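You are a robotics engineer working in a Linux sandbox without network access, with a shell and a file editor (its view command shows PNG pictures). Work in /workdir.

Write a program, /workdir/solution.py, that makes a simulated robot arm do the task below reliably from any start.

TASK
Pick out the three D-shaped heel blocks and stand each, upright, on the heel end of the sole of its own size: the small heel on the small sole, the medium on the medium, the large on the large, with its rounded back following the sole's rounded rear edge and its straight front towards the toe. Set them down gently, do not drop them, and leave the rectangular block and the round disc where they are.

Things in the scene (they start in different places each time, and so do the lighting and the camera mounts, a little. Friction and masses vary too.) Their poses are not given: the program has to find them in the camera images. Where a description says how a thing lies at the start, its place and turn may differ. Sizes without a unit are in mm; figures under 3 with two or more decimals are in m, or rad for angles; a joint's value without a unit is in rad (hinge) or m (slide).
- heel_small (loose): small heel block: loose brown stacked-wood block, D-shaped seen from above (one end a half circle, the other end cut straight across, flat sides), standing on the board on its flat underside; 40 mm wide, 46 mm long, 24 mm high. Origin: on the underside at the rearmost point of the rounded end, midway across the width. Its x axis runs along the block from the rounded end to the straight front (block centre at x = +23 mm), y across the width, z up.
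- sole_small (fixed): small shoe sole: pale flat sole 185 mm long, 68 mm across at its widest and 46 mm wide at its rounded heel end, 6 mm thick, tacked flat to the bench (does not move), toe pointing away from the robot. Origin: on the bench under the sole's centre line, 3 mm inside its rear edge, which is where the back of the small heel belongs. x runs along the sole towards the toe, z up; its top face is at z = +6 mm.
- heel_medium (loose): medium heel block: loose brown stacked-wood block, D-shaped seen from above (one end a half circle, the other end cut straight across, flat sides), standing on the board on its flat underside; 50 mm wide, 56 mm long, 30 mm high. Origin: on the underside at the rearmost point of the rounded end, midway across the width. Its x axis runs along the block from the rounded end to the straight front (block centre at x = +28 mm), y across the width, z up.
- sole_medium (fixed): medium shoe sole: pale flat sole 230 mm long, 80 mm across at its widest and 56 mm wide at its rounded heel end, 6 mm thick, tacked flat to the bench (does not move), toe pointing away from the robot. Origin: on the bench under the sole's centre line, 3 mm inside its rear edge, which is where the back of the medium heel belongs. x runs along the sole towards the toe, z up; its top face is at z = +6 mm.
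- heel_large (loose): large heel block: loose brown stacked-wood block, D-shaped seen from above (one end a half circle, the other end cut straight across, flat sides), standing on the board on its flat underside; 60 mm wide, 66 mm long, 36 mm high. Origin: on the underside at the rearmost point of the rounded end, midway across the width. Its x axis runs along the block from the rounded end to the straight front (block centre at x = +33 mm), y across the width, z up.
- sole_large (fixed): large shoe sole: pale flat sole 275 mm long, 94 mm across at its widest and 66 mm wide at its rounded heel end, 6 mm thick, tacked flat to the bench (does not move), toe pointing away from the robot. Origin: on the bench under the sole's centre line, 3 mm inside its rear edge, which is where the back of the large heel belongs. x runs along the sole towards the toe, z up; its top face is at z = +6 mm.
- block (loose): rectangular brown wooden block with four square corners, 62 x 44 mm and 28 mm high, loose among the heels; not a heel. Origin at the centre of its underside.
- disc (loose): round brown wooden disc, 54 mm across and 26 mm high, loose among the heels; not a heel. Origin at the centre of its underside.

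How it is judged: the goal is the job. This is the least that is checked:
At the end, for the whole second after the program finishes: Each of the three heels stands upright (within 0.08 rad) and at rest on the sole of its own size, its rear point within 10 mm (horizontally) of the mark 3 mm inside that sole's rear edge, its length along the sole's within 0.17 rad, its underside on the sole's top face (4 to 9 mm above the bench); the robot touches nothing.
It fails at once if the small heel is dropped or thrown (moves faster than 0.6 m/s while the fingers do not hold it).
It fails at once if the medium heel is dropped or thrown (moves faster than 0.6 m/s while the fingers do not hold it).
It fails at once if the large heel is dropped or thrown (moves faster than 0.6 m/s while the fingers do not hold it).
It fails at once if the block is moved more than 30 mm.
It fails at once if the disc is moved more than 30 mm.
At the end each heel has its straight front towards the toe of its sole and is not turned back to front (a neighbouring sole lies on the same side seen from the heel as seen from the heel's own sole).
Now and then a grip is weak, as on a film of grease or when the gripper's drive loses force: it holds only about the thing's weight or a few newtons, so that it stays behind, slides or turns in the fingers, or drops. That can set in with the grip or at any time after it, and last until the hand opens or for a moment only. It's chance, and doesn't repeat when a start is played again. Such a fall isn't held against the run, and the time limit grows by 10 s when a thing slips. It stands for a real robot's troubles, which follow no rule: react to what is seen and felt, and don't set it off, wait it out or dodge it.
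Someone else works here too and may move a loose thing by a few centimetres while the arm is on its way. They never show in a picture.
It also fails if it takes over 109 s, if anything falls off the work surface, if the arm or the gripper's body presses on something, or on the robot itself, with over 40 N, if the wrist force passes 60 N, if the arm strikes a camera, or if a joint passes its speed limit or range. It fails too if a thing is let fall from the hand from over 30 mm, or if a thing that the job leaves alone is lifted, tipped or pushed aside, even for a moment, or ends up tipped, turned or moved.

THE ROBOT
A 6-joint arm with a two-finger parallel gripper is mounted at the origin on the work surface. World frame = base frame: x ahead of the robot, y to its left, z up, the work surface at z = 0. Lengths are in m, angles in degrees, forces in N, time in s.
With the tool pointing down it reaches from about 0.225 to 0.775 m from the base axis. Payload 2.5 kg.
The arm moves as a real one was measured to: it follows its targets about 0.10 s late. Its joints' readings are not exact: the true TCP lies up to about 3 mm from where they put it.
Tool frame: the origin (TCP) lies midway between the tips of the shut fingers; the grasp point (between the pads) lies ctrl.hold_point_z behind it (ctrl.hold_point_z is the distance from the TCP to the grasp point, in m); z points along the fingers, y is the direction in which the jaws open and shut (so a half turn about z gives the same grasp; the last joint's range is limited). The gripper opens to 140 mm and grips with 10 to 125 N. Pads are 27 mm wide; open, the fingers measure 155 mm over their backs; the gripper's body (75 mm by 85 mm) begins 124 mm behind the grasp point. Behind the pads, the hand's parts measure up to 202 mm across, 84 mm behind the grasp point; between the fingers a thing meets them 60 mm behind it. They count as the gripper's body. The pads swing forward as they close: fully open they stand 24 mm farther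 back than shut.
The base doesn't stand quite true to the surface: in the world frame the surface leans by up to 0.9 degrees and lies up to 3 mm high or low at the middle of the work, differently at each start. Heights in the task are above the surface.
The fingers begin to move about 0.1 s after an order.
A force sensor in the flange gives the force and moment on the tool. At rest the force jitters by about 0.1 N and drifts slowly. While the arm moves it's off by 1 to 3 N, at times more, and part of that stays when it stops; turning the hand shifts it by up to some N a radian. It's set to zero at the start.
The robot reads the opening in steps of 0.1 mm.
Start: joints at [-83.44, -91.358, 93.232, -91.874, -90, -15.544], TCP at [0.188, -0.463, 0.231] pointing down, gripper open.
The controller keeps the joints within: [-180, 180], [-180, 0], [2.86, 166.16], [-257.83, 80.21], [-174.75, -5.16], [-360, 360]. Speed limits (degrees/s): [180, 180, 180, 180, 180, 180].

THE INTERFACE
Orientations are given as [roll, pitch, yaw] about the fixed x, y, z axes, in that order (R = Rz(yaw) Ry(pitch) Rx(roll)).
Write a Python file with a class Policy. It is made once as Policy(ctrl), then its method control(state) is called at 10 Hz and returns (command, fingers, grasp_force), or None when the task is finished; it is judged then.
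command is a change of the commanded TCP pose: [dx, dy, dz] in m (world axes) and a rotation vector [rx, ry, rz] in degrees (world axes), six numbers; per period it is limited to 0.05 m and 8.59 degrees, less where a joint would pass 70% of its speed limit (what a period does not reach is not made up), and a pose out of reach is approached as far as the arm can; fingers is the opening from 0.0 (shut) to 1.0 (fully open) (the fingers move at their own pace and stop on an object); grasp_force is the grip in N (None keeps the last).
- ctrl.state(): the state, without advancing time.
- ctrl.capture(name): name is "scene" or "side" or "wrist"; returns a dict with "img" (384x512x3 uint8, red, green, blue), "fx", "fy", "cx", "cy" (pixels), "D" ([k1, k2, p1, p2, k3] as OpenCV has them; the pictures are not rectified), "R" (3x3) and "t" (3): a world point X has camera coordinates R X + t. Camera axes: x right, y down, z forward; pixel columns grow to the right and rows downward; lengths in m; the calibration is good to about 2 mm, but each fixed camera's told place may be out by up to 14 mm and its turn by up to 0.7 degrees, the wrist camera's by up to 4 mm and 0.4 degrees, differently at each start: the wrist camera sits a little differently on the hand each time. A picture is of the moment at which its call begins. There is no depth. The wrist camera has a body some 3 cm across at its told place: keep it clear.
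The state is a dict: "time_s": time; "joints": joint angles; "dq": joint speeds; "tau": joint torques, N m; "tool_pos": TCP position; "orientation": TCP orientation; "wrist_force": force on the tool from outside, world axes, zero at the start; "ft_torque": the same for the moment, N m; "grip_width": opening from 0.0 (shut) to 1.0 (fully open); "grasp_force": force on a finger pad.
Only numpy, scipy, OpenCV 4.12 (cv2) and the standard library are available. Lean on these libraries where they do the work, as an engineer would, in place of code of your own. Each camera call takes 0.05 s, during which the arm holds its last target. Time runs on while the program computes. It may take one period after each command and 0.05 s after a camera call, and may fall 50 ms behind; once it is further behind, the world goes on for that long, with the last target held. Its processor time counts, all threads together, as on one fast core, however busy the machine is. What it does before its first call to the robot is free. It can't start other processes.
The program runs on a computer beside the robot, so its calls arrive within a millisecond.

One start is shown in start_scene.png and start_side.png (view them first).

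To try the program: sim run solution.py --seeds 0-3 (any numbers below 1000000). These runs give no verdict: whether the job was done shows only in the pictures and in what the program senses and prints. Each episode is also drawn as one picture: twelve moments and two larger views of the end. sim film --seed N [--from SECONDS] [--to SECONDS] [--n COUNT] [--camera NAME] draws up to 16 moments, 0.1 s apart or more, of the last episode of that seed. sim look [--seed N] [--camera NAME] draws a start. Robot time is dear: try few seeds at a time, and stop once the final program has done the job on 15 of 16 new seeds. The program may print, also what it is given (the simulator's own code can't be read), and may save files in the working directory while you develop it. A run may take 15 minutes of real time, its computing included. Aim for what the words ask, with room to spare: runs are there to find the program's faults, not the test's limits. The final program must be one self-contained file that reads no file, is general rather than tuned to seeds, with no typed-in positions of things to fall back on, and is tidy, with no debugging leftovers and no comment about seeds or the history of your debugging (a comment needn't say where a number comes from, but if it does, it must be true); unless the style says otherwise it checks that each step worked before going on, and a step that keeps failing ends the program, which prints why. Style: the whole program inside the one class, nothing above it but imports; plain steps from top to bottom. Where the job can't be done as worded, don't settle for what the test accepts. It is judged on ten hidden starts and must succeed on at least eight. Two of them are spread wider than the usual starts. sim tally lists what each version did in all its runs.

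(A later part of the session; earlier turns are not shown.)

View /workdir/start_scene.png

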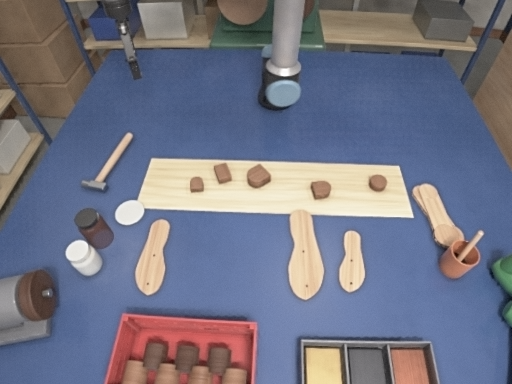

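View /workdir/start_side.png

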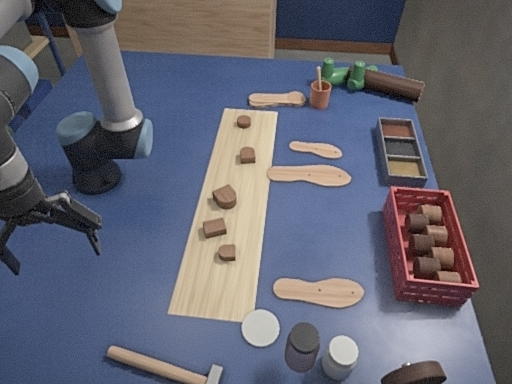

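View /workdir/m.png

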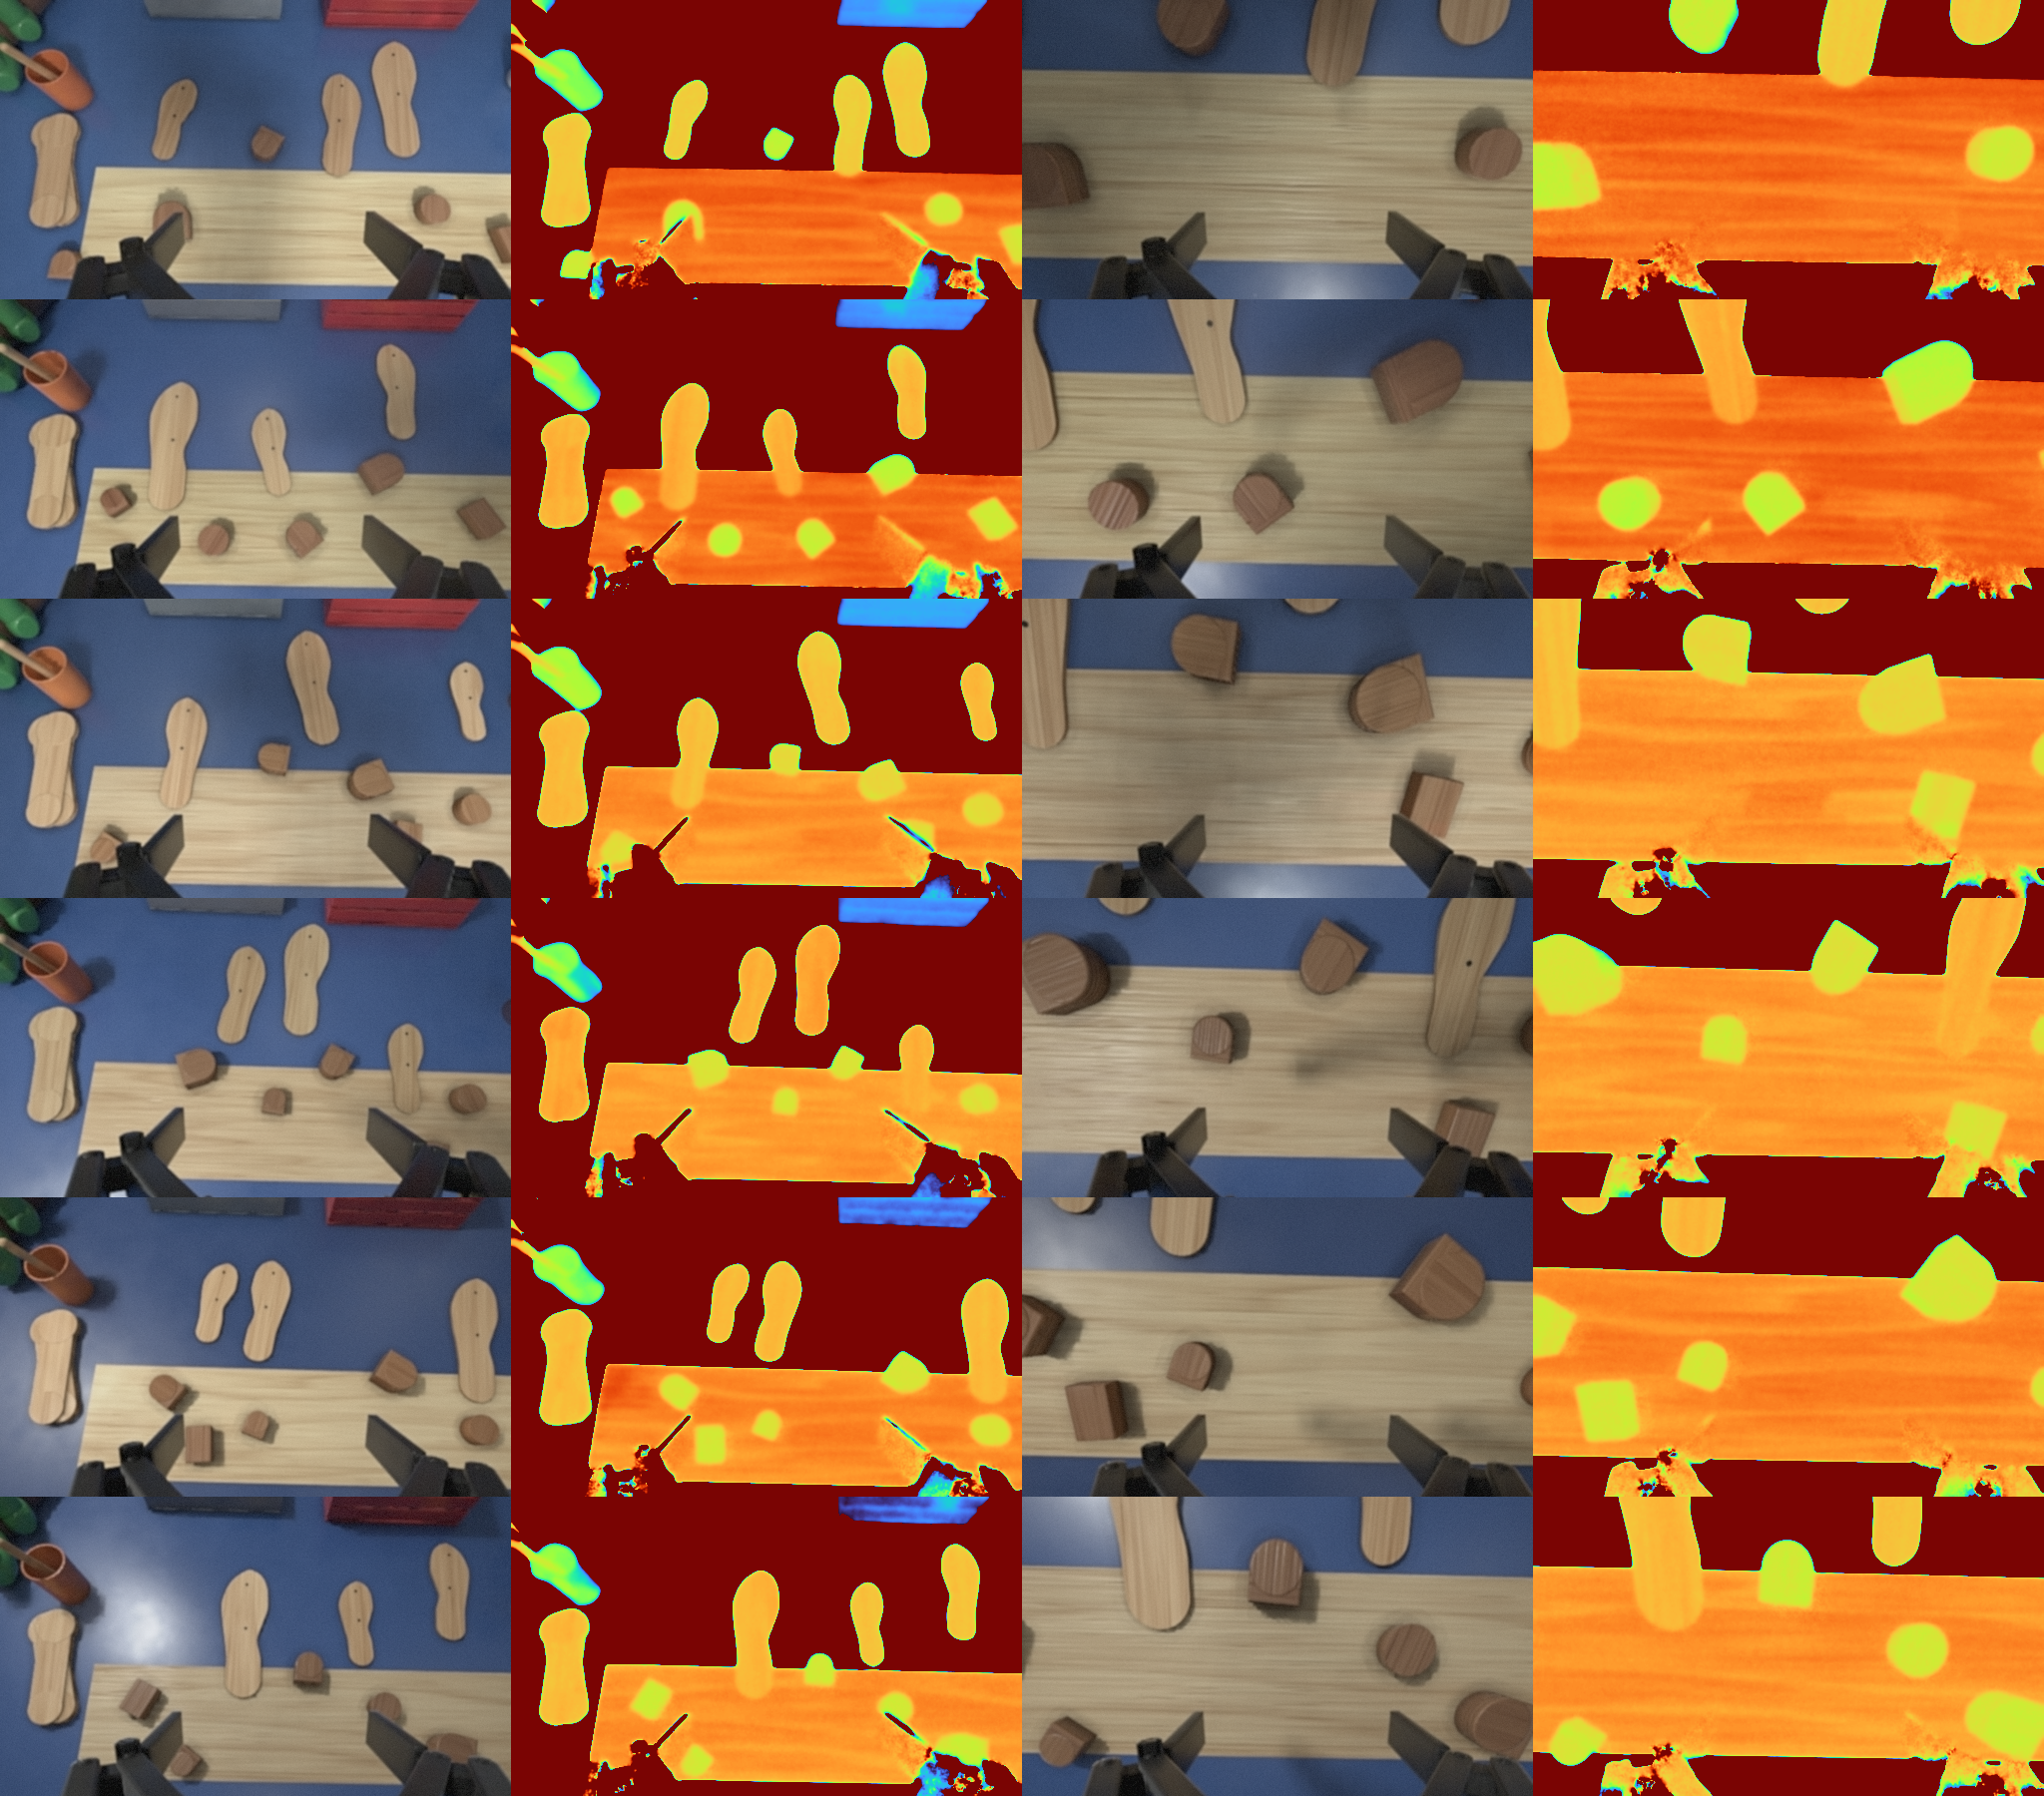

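```bash
cd /workdir; cat > shape.py <<'E'
import pickle,glob,cv2,numpy as np,sys
np.set_printoptions(precision=3,suppress=True,linewidth=200)
def proj(c,P):
    X=P@np.array(c['R']).T+c['t']; u=X[...,:2]/X[...,2:]
    u=u*(1+c['D'][0]*(u**2).sum(-1,keepdims=True))
    return (u*[c['fx'],c['fy']]+[c['cx'],c['cy']]).astype(np.float32)
def rect(c,o,a,xs,ys,z):
    X,Y=np.meshgrid(xs,ys,indexing='ij')
    P=np.stack([o[0]+X*np.cos(a)-Y*np.sin(a),o[1]+X*np.sin(a)+Y*np.cos(a),0*X+z],-1)
    u=proj(c,P); return cv2.remap(c['img'],u[...,0],u[...,1],cv2.INTER_CUBIC)
T=[];prof=[]
for f in sorted(glob.glob('data/d_*.pk')):
    d=pickle.load(open(f,'rb'))
    for c in d['wrist'][:4]:
        xs=np.arange(.3,.95,.001); ys=np.arange(-.5,.5,.001)
        im=rect(c,(0,0),0,xs,ys,.006).astype(np.float32)
        m=((im[...,0]-im[...,2])>0).astype(np.uint8)
        for k in cv2.findContours(m,cv2.RETR_EXTERNAL,cv2.CHAIN_APPROX_NONE)[0]:
            (cx,cy),(w,h),an=cv2.minAreaRect(k); L,W=max(w,h),min(w,h)
            if not(170<L<290 and .3<W/L<.42) or abs(cx-500)>400: continue
            mm=np.zeros_like(m); cv2.drawContours(mm,[k],0,1,-1); mm=cv2.erode(mm,np.ones((17,17)))
            g=im[...,0]; dog=(cv2.GaussianBlur(g,(0,0),5)-cv2.GaussianBlur(g,(0,0),1.5))*mm
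            pts=[]
            for _ in range(2):
                i,j=np.unravel_index(dog.argmax(),dog.shape); w=np.maximum(dog[i-4:i+5,j-4:j+5],0)**2
                I,J=np.mgrid[i-4:i+5,j-4:j+5]; pts.append([.3+.001*(w*I).sum()/w.sum(),-.5+.001*(w*J).sum()/w.sum()]); dog[i-12:i+13,j-12:j+13]=0
            pts=np.array(sorted(pts)); v=pts[1]-pts[0]; a=np.arctan2(v[1],v[0])
            if abs(c['st']['tool_pos'][1]-pts[0,1])>.11: continue
            xs2=np.arange(-.17,.15,.0005); ys2=np.arange(.06,-.06,-.0005)
            r=rect(c,pts[0],a,xs2,ys2,.006); T.append(r[::-1,:,::-1])
            b=r[...,0].astype(int)-r[...,2]>5; col=np.where(b[:,115:125].any(1))[0]
            n,l=cv2.connectedComponents(b.astype(np.uint8)); b=l==l[340,120]; b=cv2.morphologyEx(b.astype(np.uint8),cv2.MORPH_CLOSE,np.ones((15,15)))>0; col=np.where(b.any(1))[0]
            x0,x1=xs2[col[0]],xs2[col[-1]]; L=x1-x0
            print('L %.1f tacks %.3f %.3f  a %.0f'%(L*1e3,-x0/L,(np.linalg.norm(v)-x0)/L,np.degrees(a)),pts[0])
            fr=np.array([.02,.05,.1,.15,.2,.25,.3,.35,.4,.45,.5,.55,.6,.65,.7,.75,.8,.85,.9,.95,.98])
            rows=(col[0]+fr*(col[-1]-col[0])).astype(int)
            prof.append((L,[ys2[np.where(b[i])[0][0]] for i in rows],[ys2[np.where(b[i])[0][-1]] for i in rows]))
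cv2.imwrite('m.png',np.hstack(T[:8]))
print(fr)
for L0 in (.185,.23,.275):
    p=[q for q in prof if abs(q[0]-L0)<.015]; print(L0,len(p))
    for k in (1,2): print(np.round(np.median([np.array(q[k])*L0/q[0] for q in p],0)*1e3,1))
E
python3 shape.py
```

View /workdir/m.png

```text
L 273.0 tacks 0.516 0.874  a -2 [ 0.729 -0.179]
L 183.0 tacks 0.525 0.886  a -11 [0.673 0.284]
L 228.0 tacks 0.518 0.872  a -3 [ 0.743 -0.179]
L 185.0 tacks 0.527 0.882  a -4 [ 0.721 -0.326]
L 275.5 tacks 0.519 0.876  a 7 [ 0.754 -0.004]
L 274.5 tacks 0.517 0.874  a 7 [ 0.751 -0.004]
L 274.5 tacks 0.517 0.877  a -7 [0.769 0.012]
L 230.0 tacks 0.522 0.881  a -12 [0.73  0.151]
L 187.5 tacks 0.523 0.879  a -11 [0.707 0.199]
L 232.0 tacks 0.517 0.872  a -11 [0.69  0.098]
L 187.5 tacks 0.523 0.877  a -11 [0.703 0.199]
L 233.0 tacks 0.517 0.874  a -9 [ 0.741 -0.287]
L 187.5 tacks 0.523 0.881  a 1 [ 0.662 -0.089]
[0.02 0.05 0.1  0.15 0.2  0.25 0.3  0.35 0.4  0.45 0.5  0.55 0.6  0.65 0.7  0.75 0.8  0.85 0.9  0.95 0.98]
0.185 5
[14.  20.2 24.2 25.7 25.7 25.7 26.1 27.6 29.1 31.  32.6 34.  35.5 36.  36.5 35.5 32.6 29.1 24.  15.3  7.4]
[-11.3 -16.8 -21.2 -22.2 -22.2 -21.7 -21.  -19.5 -18.3 -18.7 -22.2 -25.2 -28.1 -30.8 -32.5 -32.3 -32.  -30.6 -27.6 -22.  -15.8]
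0.23 4
[13.  20.  24.9 25.7 26.2 25.9 25.2 22.7 20.5 21.3 25.  28.9 32.9 36.4 38.1 38.1 37.6 36.3 33.  26.6 19.3]
[-18.3 -26.  -30.4 -31.4 -31.7 -31.9 -32.4 -33.5 -35.3 -36.9 -39.  -40.5 -41.7 -42.7 -42.7 -41.2 -37.9 -33.5 -26.9 -16.3  -7.2]
0.275 4
[20.7 29.5 35.5 36.7 36.7 37.  37.2 38.6 40.6 42.4 44.9 46.9 48.6 49.9 50.6 49.1 45.4 40.1 32.4 20.5  8.5]
[-14.3 -23.4 -29.6 -30.6 -30.7 -31.  -29.6 -26.6 -23.9 -24.1 -28.1 -32.6 -37.6 -41.4 -43.9 -43.9 -43.7 -41.8 -37.7 -30.1 -20.3]
```

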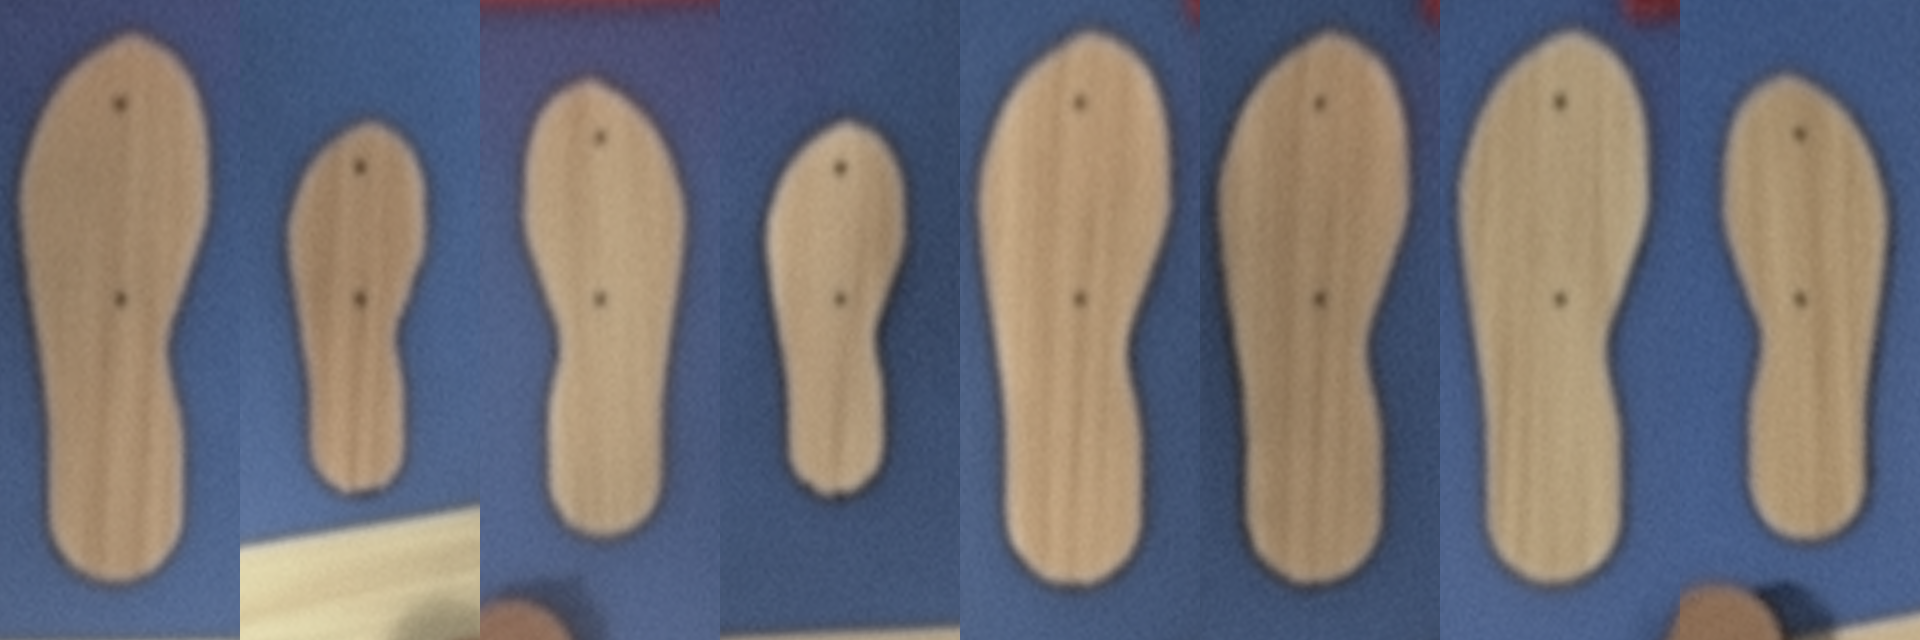

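```bash
cd /workdir; cat > show3.py <<'E'
import pickle,glob,cv2,numpy as np,sys
import matplotlib; matplotlib.use('agg'); import matplotlib.pyplot as plt
E
python3 show3.py; cat > show2.py <<'E'
import pickle,glob,cv2,numpy as np,sys
rows=[]
for i,f in enumerate(sorted(glob.glob('data/d_*.pk'))):
    d=pickle.load(open(f,'rb')); r=[]
    for k in (2,6):
        im=d['wrist'][k]['img'][:300]
        b=cv2.GaussianBlur(im.astype(np.float32),(0,0),0.8)+15
        h=np.log(b[...,0]/b[...,1])
        v=cv2.applyColorMap(np.clip((h+.1)*255/.5,0,255).astype(np.uint8),cv2.COLORMAP_TURBO)
        r+=[v]
        m=(h>-.02)&(b[...,1]>60)
        H=np.zeros((300,512,3),np.uint8); g=np.log(b[...,1]/b[...,2])
        hh=np.histogram2d(g[m],h[m],(300,512),((-.1,.5),(-.1,.4)))[0]
        H[:]=np.clip(np.log1p(hh)*80,0,255)[::-1,:,None]
        for x in range(6): cv2.line(H,(int(x*102.4),0),(int(x*102.4),300),(0,90,0))
        r+=[H]
    rows.append(np.hstack(r))
cv2.imwrite('m.png',np.vstack(rows))
E
python3 show2.py
```

View /workdir/m.png

```text
Traceback (most recent call last):
  File "/workdir/show3.py", line 2, in <module>
    import matplotlib; matplotlib.use('agg'); import matplotlib.pyplot as plt
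    ^^^^^^^^^^^^^^^^^
ModuleNotFoundError: No module named 'matplotlib'
```

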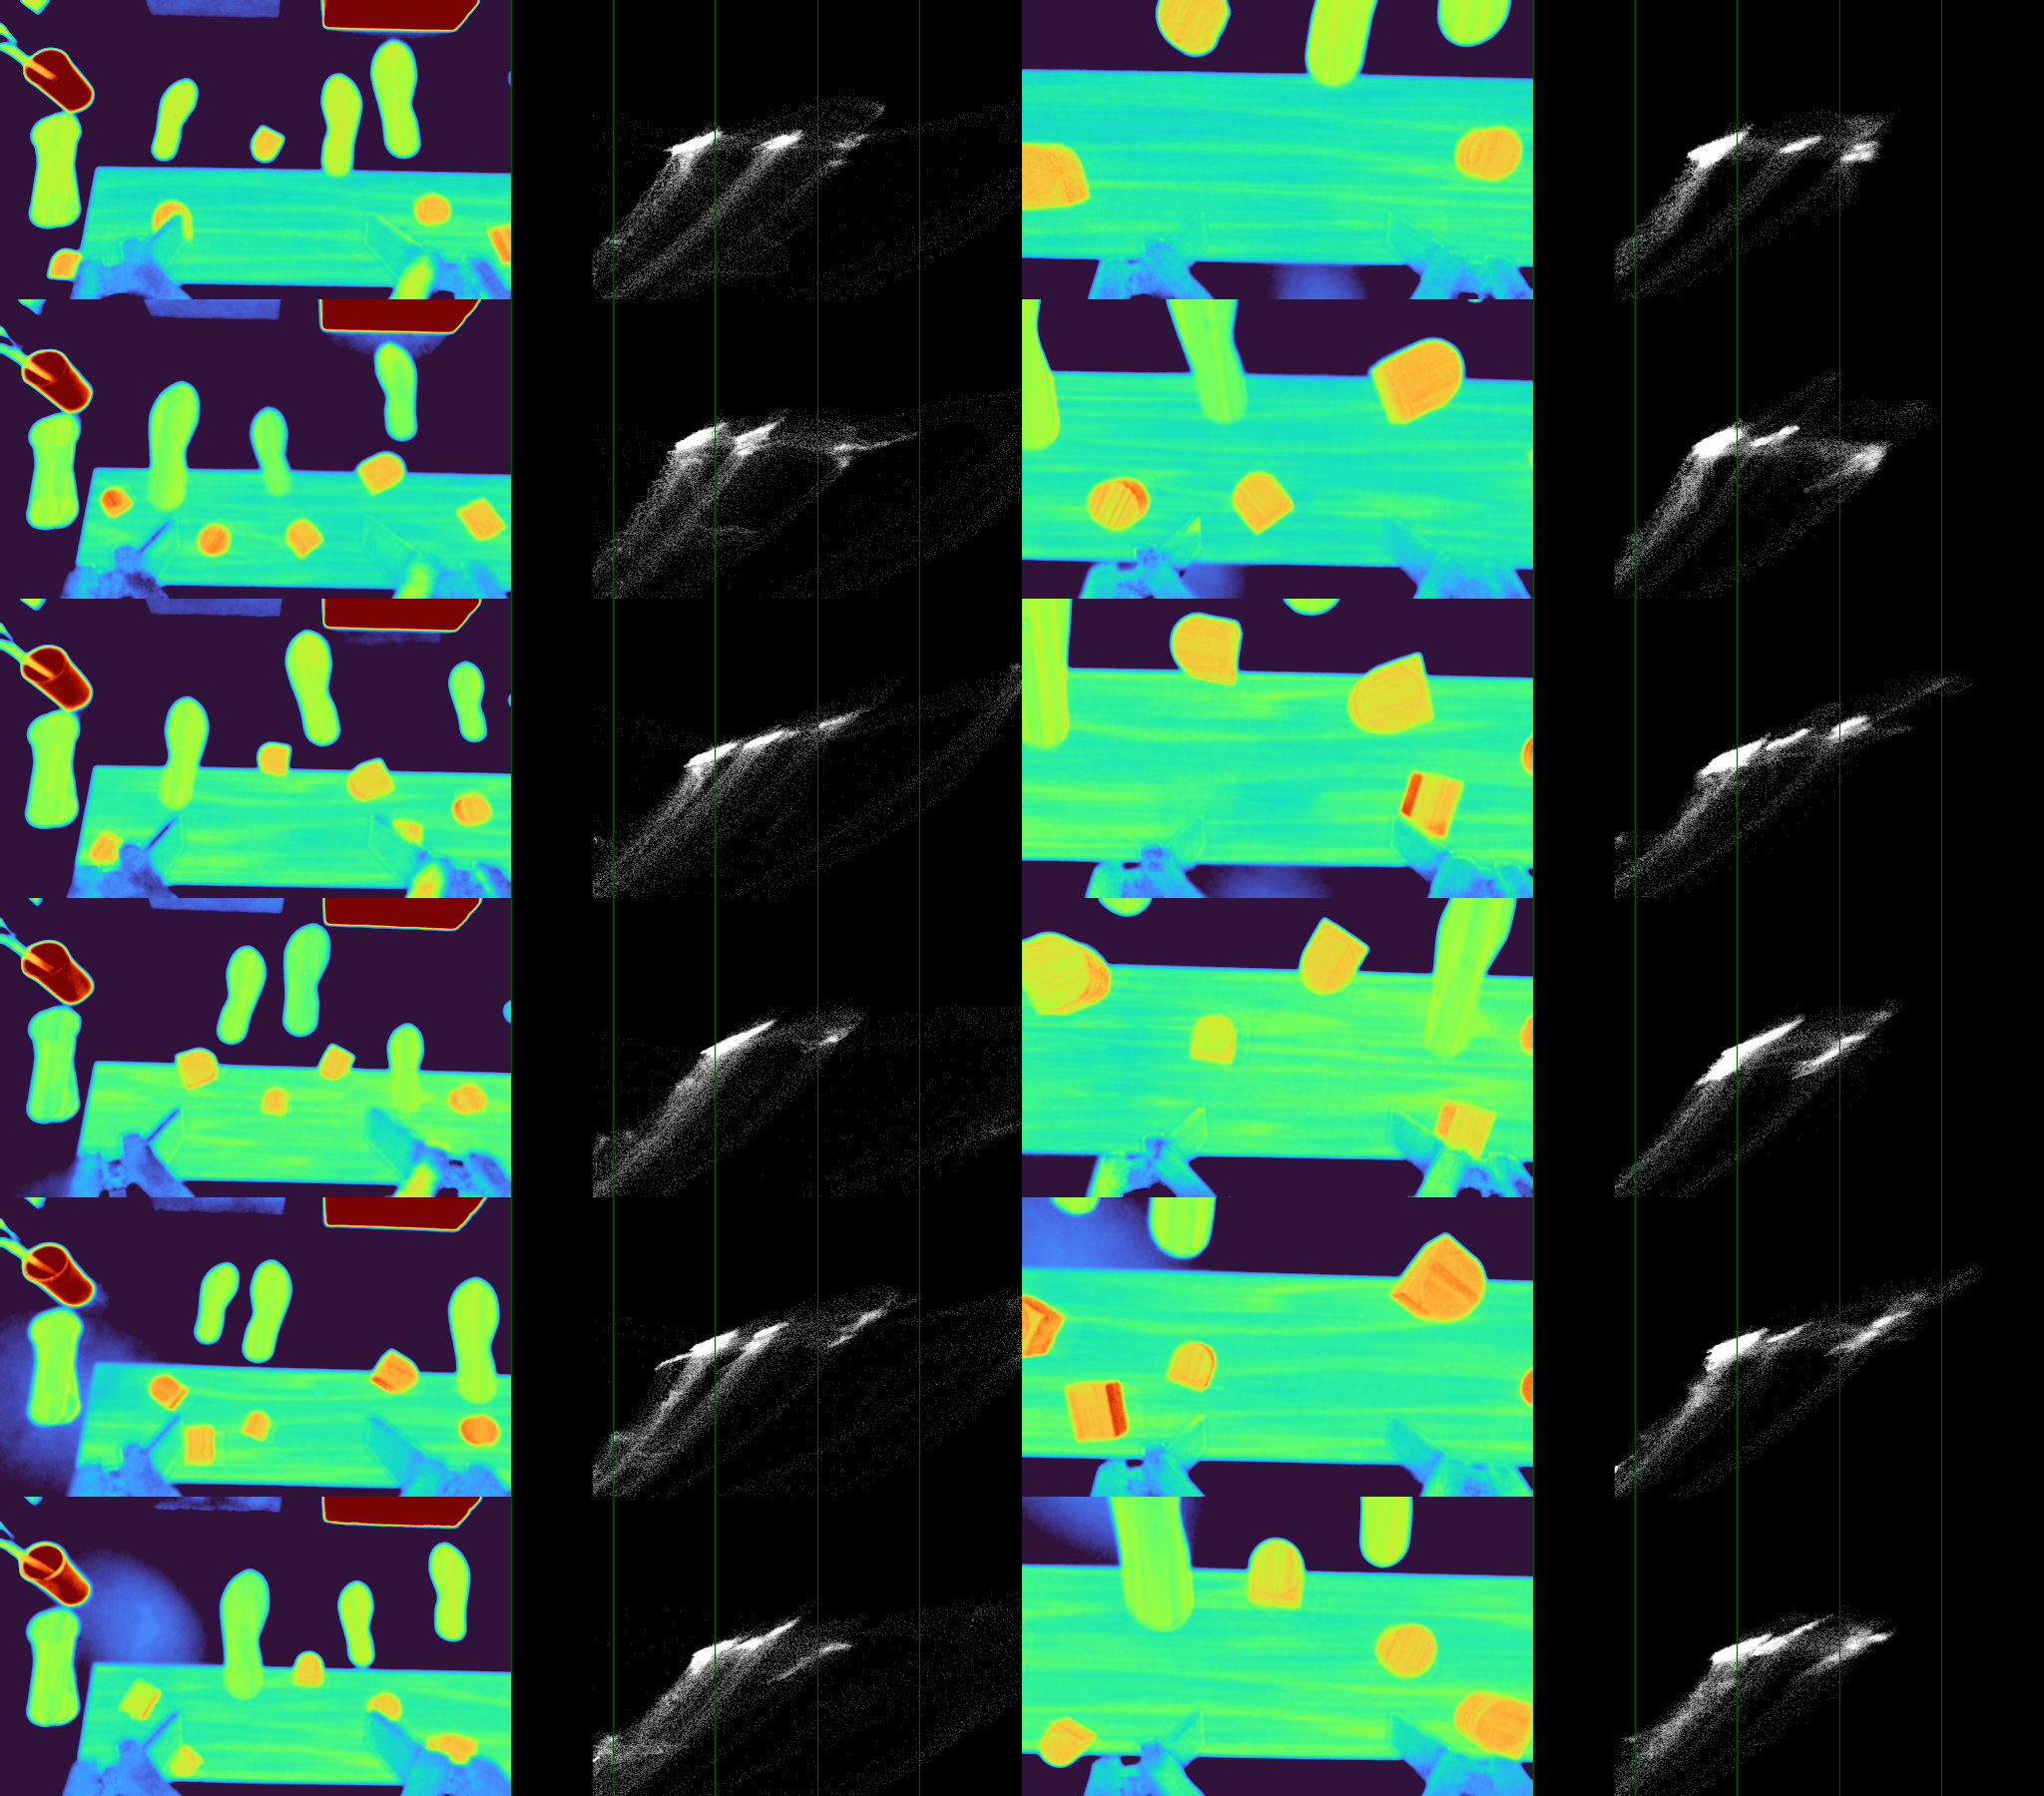

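```bash
cd /workdir; cat > show2.py <<'E'
import pickle,glob,cv2,numpy as np,sys
rows=[]
for i,f in enumerate(sorted(glob.glob('data/d_*.pk'))):
    d=pickle.load(open(f,'rb')); r=[]
    for k in (0,2,6,10):
        im=d['wrist'][k]['img'][:300]
        b=cv2.GaussianBlur(im.astype(np.float32),(0,0),0.8)
        R,G,B=cv2.split(b)
        h=((R-G)-.6*(G-B)-.6*np.maximum(B-G,0))/(G+15)
        v=cv2.applyColorMap(np.clip((h+.2)*255/.4,0,255).astype(np.uint8),cv2.COLORMAP_TURBO)
        r+=[v]
    rows.append(np.hstack(r))
cv2.imwrite('m.png',np.vstack(rows))
z=[]
for f,(x,y) in zip(sorted(glob.glob('data/d_*.pk'))[1:5],[(330,30),(310,30),(140,90),(370,20)]):
    z.append(cv2.resize(pickle.load(open(f,'rb'))['wrist'][6]['img'][y:y+110,x:x+110,::-1],None,fx=4,fy=4,interpolation=cv2.INTER_NEAREST))
cv2.imwrite('m0.png',np.hstack(z))
E
python3 show2.py
```

View /workdir/m.png

View /workdir/m0.png

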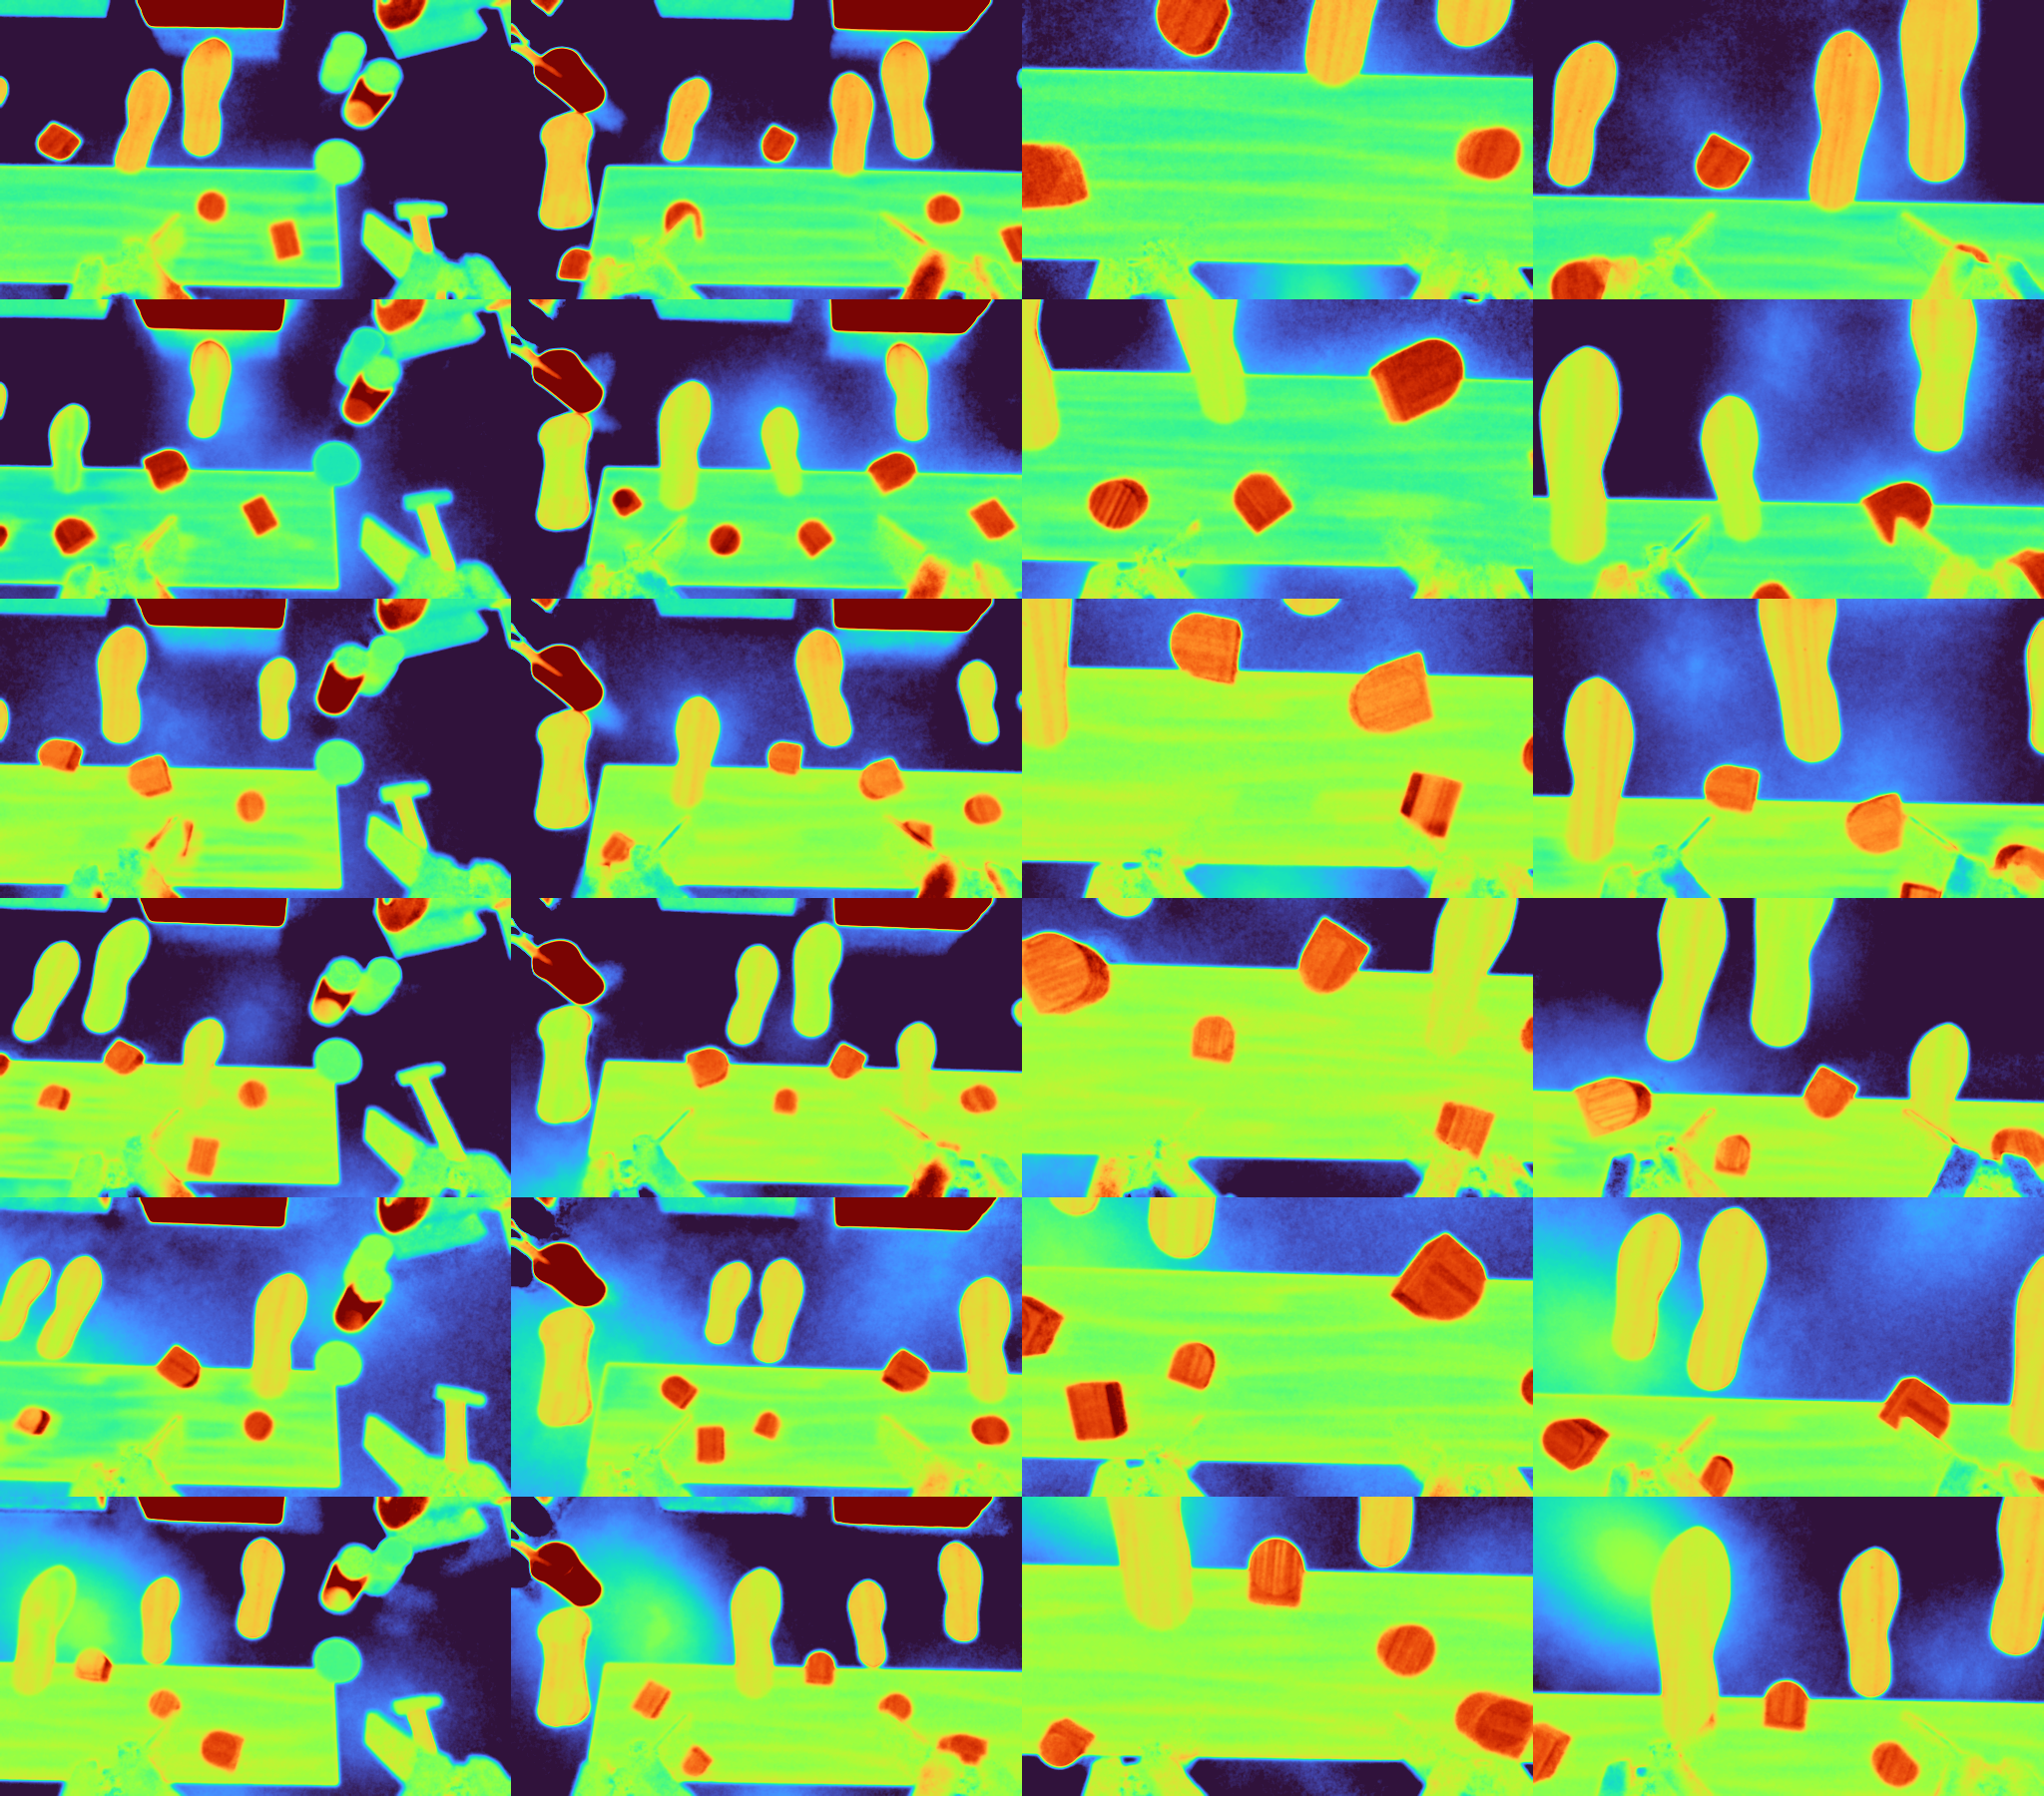

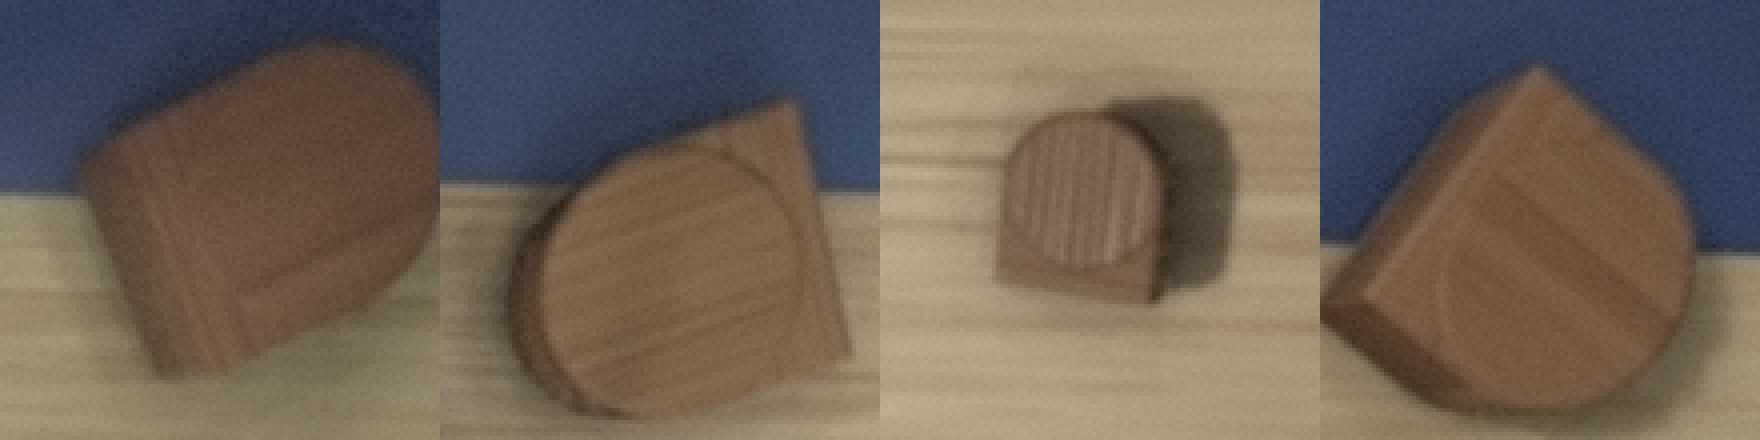

